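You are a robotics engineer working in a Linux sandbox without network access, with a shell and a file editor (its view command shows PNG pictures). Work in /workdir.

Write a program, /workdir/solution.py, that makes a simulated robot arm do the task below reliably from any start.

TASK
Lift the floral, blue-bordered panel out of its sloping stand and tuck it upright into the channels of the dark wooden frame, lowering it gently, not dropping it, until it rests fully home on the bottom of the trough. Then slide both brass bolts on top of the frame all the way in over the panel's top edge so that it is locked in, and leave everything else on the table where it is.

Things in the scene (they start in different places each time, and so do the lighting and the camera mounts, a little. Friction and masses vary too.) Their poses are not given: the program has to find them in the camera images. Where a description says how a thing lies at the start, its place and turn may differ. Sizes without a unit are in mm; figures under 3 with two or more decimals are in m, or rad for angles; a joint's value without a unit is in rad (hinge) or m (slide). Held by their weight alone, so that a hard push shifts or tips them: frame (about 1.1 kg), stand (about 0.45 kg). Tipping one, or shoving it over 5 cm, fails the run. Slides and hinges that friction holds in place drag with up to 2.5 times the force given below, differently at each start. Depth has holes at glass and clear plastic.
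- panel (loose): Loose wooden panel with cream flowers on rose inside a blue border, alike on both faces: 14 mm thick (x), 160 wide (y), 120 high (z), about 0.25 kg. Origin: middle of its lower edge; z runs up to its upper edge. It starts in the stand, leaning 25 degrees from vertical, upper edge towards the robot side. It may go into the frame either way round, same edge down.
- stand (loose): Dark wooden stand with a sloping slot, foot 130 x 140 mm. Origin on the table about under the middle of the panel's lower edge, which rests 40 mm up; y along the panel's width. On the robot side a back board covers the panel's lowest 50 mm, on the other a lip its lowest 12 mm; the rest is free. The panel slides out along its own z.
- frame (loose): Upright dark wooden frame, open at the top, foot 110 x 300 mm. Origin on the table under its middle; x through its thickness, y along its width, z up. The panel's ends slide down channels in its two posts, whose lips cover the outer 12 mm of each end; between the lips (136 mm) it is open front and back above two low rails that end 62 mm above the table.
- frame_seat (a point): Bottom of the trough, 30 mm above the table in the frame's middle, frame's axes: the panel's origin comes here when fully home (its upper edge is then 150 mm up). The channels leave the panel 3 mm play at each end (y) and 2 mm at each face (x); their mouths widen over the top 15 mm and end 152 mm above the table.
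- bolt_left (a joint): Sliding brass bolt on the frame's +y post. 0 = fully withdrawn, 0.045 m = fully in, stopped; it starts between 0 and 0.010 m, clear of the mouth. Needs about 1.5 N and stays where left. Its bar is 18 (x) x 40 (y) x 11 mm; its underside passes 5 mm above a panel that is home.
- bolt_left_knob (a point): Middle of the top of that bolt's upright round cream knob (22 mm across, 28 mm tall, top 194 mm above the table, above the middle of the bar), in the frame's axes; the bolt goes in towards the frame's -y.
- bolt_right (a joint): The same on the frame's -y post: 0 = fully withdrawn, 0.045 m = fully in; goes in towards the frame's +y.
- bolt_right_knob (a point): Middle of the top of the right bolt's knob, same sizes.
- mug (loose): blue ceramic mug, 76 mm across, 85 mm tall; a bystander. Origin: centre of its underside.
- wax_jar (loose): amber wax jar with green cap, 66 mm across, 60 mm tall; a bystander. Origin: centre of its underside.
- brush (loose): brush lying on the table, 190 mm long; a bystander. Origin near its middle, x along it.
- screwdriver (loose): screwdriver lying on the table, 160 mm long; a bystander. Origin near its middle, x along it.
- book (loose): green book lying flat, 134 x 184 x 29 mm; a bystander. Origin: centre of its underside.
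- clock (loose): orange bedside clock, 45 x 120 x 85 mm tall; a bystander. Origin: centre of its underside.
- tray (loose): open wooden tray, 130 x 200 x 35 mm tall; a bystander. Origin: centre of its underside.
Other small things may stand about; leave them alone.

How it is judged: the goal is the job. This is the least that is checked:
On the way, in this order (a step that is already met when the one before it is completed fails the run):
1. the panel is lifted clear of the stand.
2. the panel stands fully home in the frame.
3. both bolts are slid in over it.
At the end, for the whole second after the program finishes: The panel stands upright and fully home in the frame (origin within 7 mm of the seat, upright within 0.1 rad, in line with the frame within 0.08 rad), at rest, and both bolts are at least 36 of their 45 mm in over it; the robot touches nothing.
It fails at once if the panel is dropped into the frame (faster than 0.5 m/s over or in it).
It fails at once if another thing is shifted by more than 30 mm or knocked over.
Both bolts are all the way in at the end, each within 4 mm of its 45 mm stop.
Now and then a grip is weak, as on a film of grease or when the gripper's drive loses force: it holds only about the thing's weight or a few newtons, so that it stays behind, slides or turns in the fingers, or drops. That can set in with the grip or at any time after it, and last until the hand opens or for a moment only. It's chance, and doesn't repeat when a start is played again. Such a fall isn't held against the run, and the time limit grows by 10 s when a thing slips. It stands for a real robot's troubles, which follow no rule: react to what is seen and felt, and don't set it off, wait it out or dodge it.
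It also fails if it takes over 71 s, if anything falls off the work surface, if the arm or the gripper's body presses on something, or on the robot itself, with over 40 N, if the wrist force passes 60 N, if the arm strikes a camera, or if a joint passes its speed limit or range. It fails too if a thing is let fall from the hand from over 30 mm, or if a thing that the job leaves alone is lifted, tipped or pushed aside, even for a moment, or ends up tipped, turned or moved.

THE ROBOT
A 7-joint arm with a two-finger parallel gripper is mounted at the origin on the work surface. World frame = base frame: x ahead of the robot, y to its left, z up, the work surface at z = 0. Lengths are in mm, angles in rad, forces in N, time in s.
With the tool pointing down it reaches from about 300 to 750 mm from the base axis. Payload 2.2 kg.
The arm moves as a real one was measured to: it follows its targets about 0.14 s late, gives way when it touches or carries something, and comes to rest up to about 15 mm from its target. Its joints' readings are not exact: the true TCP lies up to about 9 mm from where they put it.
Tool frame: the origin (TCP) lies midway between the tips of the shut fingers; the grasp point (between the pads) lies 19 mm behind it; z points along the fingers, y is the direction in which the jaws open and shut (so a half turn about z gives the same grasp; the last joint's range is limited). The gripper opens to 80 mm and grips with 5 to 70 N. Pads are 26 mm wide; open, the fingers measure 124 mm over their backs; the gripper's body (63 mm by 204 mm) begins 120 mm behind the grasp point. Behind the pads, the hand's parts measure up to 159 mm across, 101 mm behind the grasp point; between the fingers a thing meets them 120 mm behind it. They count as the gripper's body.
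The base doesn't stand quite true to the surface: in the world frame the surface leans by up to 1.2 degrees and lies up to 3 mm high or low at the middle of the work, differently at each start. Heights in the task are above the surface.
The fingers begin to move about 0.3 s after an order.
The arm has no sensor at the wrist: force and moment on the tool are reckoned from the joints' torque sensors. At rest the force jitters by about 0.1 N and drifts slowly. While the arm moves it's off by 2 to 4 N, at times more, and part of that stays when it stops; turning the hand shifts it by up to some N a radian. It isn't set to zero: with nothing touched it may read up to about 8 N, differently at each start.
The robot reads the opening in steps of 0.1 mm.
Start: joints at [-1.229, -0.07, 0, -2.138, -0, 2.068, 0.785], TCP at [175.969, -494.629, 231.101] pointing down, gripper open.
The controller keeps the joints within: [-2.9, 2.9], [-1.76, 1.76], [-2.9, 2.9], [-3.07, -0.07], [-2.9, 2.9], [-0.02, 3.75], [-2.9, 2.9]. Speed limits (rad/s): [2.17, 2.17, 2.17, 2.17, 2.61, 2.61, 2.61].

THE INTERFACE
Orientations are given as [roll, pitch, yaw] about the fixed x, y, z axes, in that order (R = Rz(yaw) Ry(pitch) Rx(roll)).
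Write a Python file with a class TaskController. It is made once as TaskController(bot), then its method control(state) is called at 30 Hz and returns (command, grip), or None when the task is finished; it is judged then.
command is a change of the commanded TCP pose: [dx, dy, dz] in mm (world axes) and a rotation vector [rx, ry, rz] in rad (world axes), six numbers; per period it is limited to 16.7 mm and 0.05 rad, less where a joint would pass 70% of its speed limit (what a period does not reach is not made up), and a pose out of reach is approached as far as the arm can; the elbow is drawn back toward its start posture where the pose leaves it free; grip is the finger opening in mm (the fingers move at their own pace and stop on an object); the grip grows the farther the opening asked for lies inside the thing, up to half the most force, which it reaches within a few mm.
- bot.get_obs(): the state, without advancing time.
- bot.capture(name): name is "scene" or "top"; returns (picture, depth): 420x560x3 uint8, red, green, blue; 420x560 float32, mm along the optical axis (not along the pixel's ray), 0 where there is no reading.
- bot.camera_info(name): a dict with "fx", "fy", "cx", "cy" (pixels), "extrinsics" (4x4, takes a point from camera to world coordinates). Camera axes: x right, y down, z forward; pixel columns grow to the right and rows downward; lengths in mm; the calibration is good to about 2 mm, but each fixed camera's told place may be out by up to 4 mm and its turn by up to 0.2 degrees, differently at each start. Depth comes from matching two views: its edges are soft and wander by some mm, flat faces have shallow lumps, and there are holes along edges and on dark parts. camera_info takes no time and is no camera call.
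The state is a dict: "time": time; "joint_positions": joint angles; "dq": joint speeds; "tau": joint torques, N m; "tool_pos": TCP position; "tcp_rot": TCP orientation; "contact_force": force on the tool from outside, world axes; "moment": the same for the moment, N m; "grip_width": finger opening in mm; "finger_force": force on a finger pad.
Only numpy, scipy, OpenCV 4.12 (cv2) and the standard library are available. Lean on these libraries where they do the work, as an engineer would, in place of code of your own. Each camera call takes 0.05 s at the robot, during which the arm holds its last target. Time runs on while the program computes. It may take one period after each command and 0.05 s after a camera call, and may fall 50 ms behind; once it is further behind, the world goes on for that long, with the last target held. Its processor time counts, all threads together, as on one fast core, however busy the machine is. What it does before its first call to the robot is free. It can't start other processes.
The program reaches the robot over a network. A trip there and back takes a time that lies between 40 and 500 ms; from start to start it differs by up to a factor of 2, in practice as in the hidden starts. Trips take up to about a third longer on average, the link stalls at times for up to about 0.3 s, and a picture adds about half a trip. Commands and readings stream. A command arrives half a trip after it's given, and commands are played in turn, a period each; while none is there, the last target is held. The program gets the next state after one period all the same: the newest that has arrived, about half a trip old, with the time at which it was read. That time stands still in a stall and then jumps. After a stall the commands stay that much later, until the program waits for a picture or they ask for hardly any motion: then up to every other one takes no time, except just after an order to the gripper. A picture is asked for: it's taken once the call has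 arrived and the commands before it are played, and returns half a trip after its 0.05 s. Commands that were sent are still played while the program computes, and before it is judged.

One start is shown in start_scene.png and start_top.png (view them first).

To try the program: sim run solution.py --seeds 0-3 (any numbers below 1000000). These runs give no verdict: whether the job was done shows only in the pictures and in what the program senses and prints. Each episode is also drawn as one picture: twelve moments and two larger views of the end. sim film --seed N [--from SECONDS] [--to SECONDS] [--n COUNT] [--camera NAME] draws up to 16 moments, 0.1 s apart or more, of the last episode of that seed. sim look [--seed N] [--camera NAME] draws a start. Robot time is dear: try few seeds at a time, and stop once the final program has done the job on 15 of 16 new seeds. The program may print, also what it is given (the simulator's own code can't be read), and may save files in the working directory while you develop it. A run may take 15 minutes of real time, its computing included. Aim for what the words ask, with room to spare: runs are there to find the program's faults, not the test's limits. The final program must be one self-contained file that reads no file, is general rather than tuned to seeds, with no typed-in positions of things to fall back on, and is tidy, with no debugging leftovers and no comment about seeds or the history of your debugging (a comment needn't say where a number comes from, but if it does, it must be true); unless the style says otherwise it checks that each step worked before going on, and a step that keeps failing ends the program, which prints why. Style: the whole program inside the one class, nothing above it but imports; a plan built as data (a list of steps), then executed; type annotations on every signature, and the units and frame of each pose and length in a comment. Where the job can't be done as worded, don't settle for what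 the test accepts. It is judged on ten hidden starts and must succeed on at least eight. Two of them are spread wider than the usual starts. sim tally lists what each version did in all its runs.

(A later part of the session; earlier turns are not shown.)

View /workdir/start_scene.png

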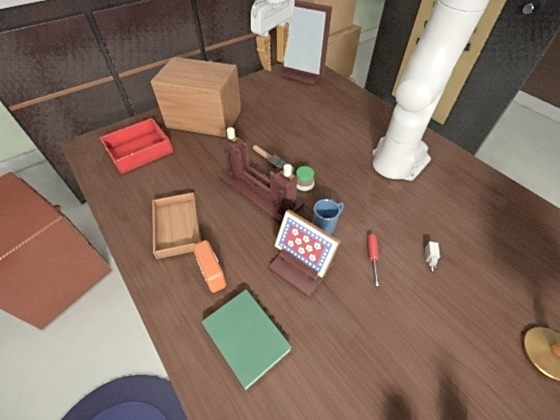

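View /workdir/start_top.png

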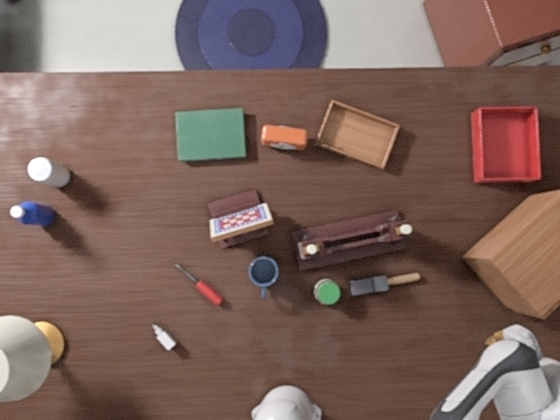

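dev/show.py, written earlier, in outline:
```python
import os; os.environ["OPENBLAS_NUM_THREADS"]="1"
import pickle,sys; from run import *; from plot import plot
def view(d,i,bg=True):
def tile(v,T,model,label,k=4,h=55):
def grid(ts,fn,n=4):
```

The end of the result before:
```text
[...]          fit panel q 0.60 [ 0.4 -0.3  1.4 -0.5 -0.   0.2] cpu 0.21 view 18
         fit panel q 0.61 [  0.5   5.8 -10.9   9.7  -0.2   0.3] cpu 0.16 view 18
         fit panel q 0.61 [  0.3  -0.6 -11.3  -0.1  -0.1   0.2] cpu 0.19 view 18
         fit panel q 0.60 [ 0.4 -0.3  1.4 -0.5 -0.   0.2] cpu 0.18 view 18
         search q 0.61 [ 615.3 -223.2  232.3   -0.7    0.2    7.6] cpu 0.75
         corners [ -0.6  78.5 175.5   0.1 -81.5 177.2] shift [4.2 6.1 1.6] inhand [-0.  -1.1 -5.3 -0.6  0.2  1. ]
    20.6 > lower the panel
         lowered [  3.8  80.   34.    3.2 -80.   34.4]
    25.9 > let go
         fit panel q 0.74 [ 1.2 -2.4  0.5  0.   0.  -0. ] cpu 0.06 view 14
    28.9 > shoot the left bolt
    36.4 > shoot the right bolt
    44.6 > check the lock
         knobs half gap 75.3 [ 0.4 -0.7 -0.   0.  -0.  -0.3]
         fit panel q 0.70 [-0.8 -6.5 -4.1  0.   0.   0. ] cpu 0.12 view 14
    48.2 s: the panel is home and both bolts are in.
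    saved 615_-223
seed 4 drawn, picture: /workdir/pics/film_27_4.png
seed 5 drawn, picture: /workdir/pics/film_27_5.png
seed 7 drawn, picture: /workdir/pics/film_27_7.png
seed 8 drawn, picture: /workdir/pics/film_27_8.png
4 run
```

```bash
cd /workdir; python3 dev/show.py 491_213 17 41; cp pics/z2.png pics/z3.png; cp pics/z.png pics/z4.png; python3 dev/show.py 489_-76 8 60; sim film --seed 7 --from 27 --to 30.5 --n 6
```

View /workdir/pics/z3.png

View /workdir/pics/z2.png

View /workdir/pics/z4.png

```text
picture: /workdir/pics/part_0_7.png
```

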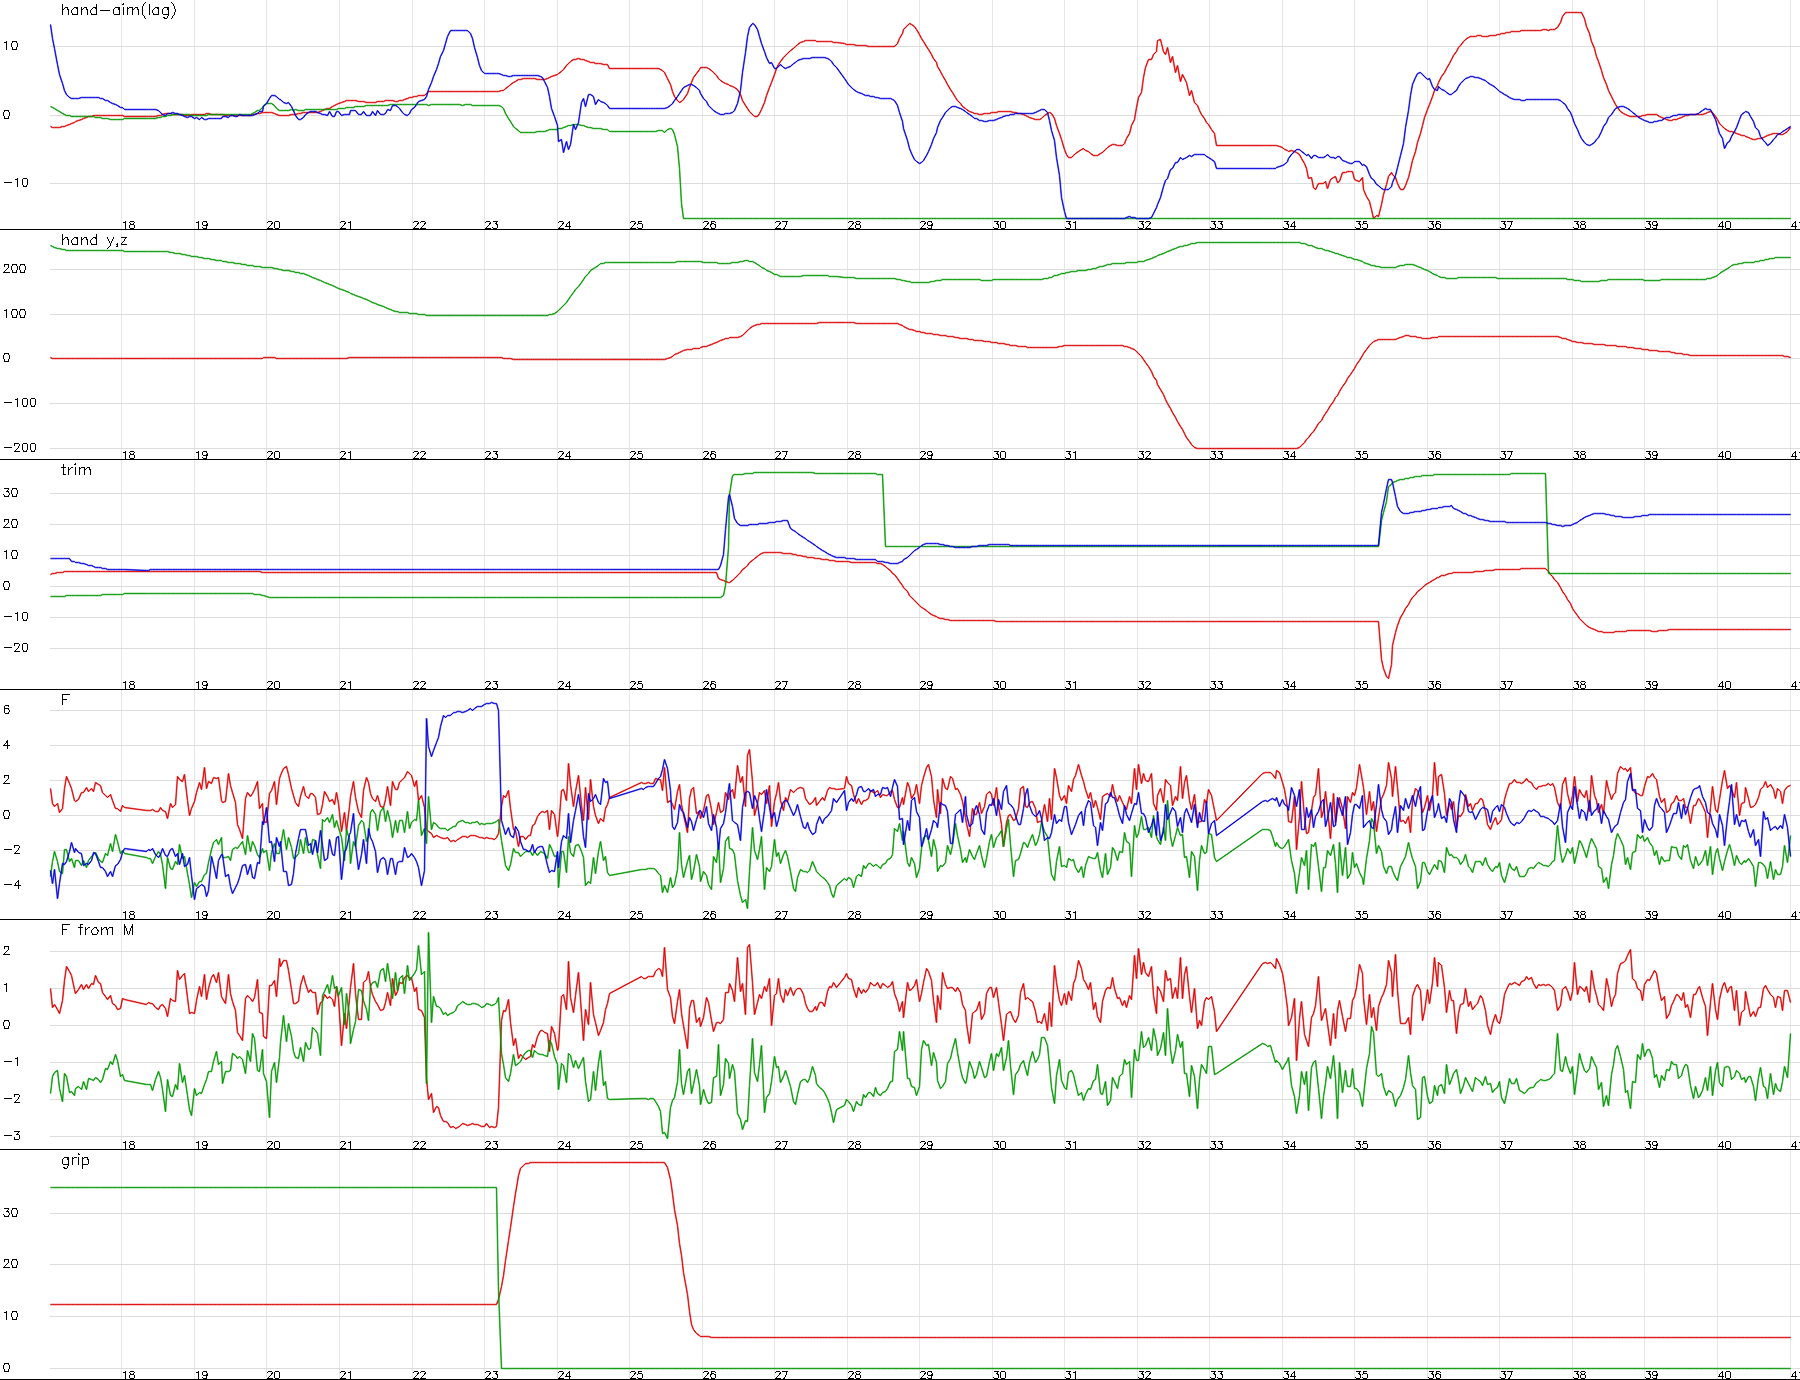

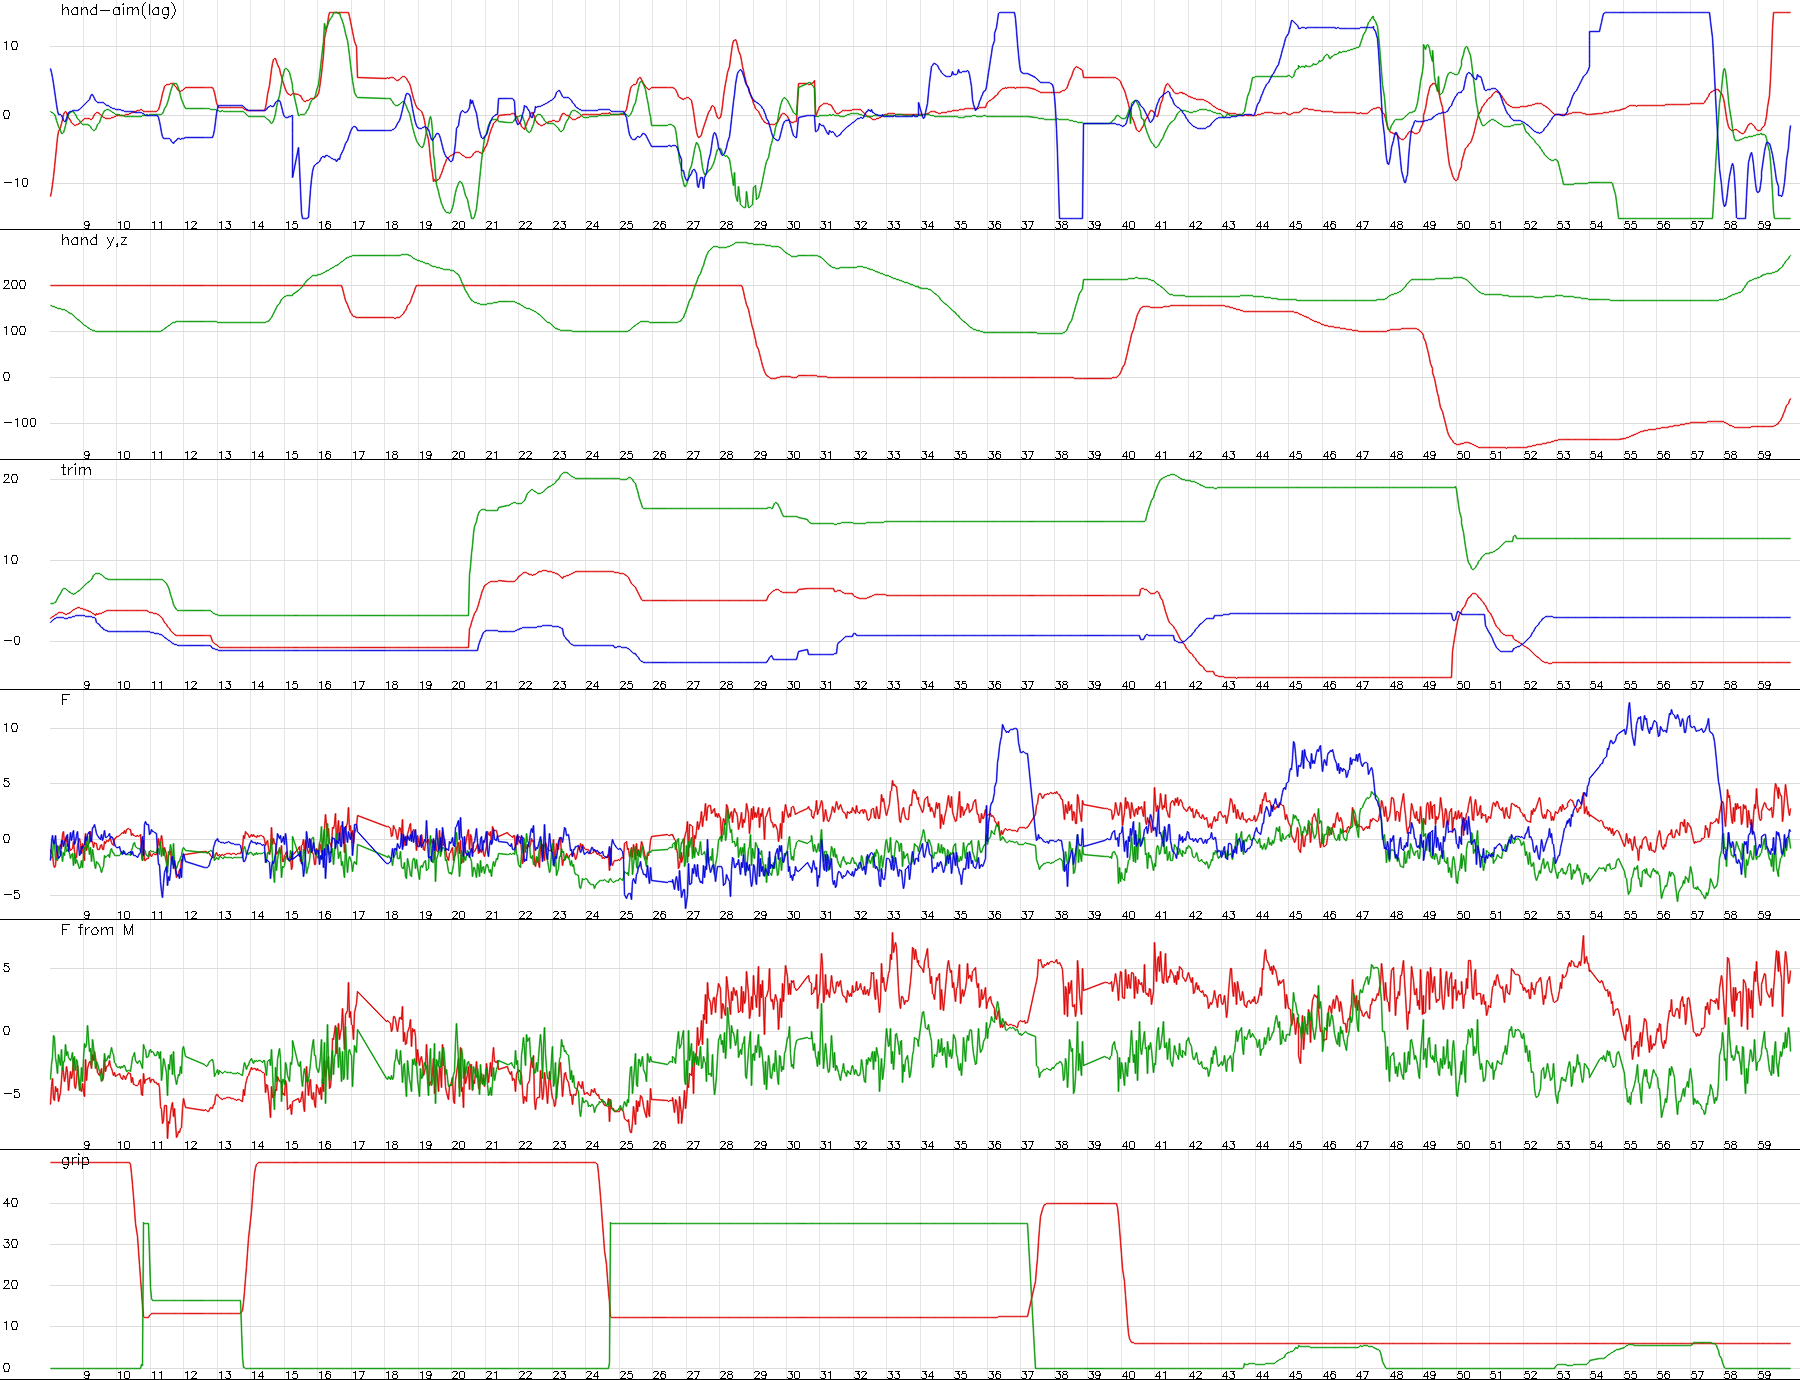

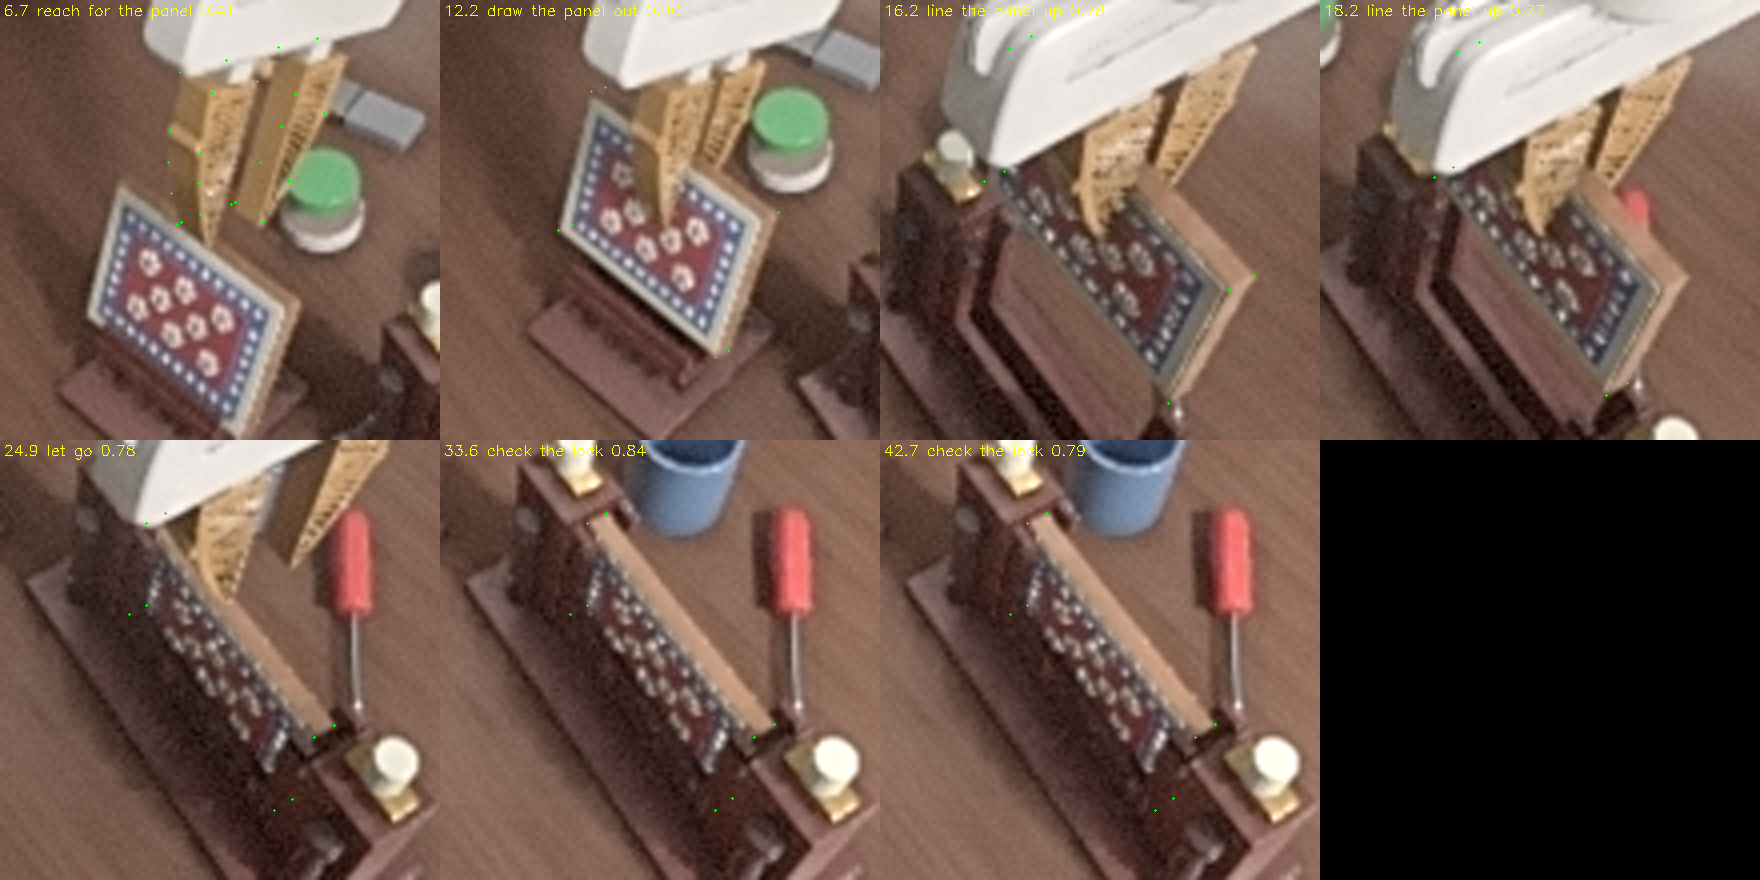

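```bash
cd /workdir; cat > dev/j.py <<'E'
from show import *
S=[]
for key in sys.argv[1:]:
    d=pickle.load(open("data/r_%s.pkl"%key,"rb")); L=d["log"]; t=np.array([l[0]["time"] for l in L])
    q=np.array([l[0]["joint_positions"] for l in L]); dq=np.array([l[0]["dq"] for l in L])
    plot(t,[(key+" q (r,g,b,k,m,y,c)",q),("dq",dq)],"/tmp/a.png",H=300); S.append(cv2.imread("/tmp/a.png"))
cv2.imwrite("pics/z.png",np.vstack(S))
E
python3 dev/j.py 491_213 489_-76
```

View /workdir/pics/z.png

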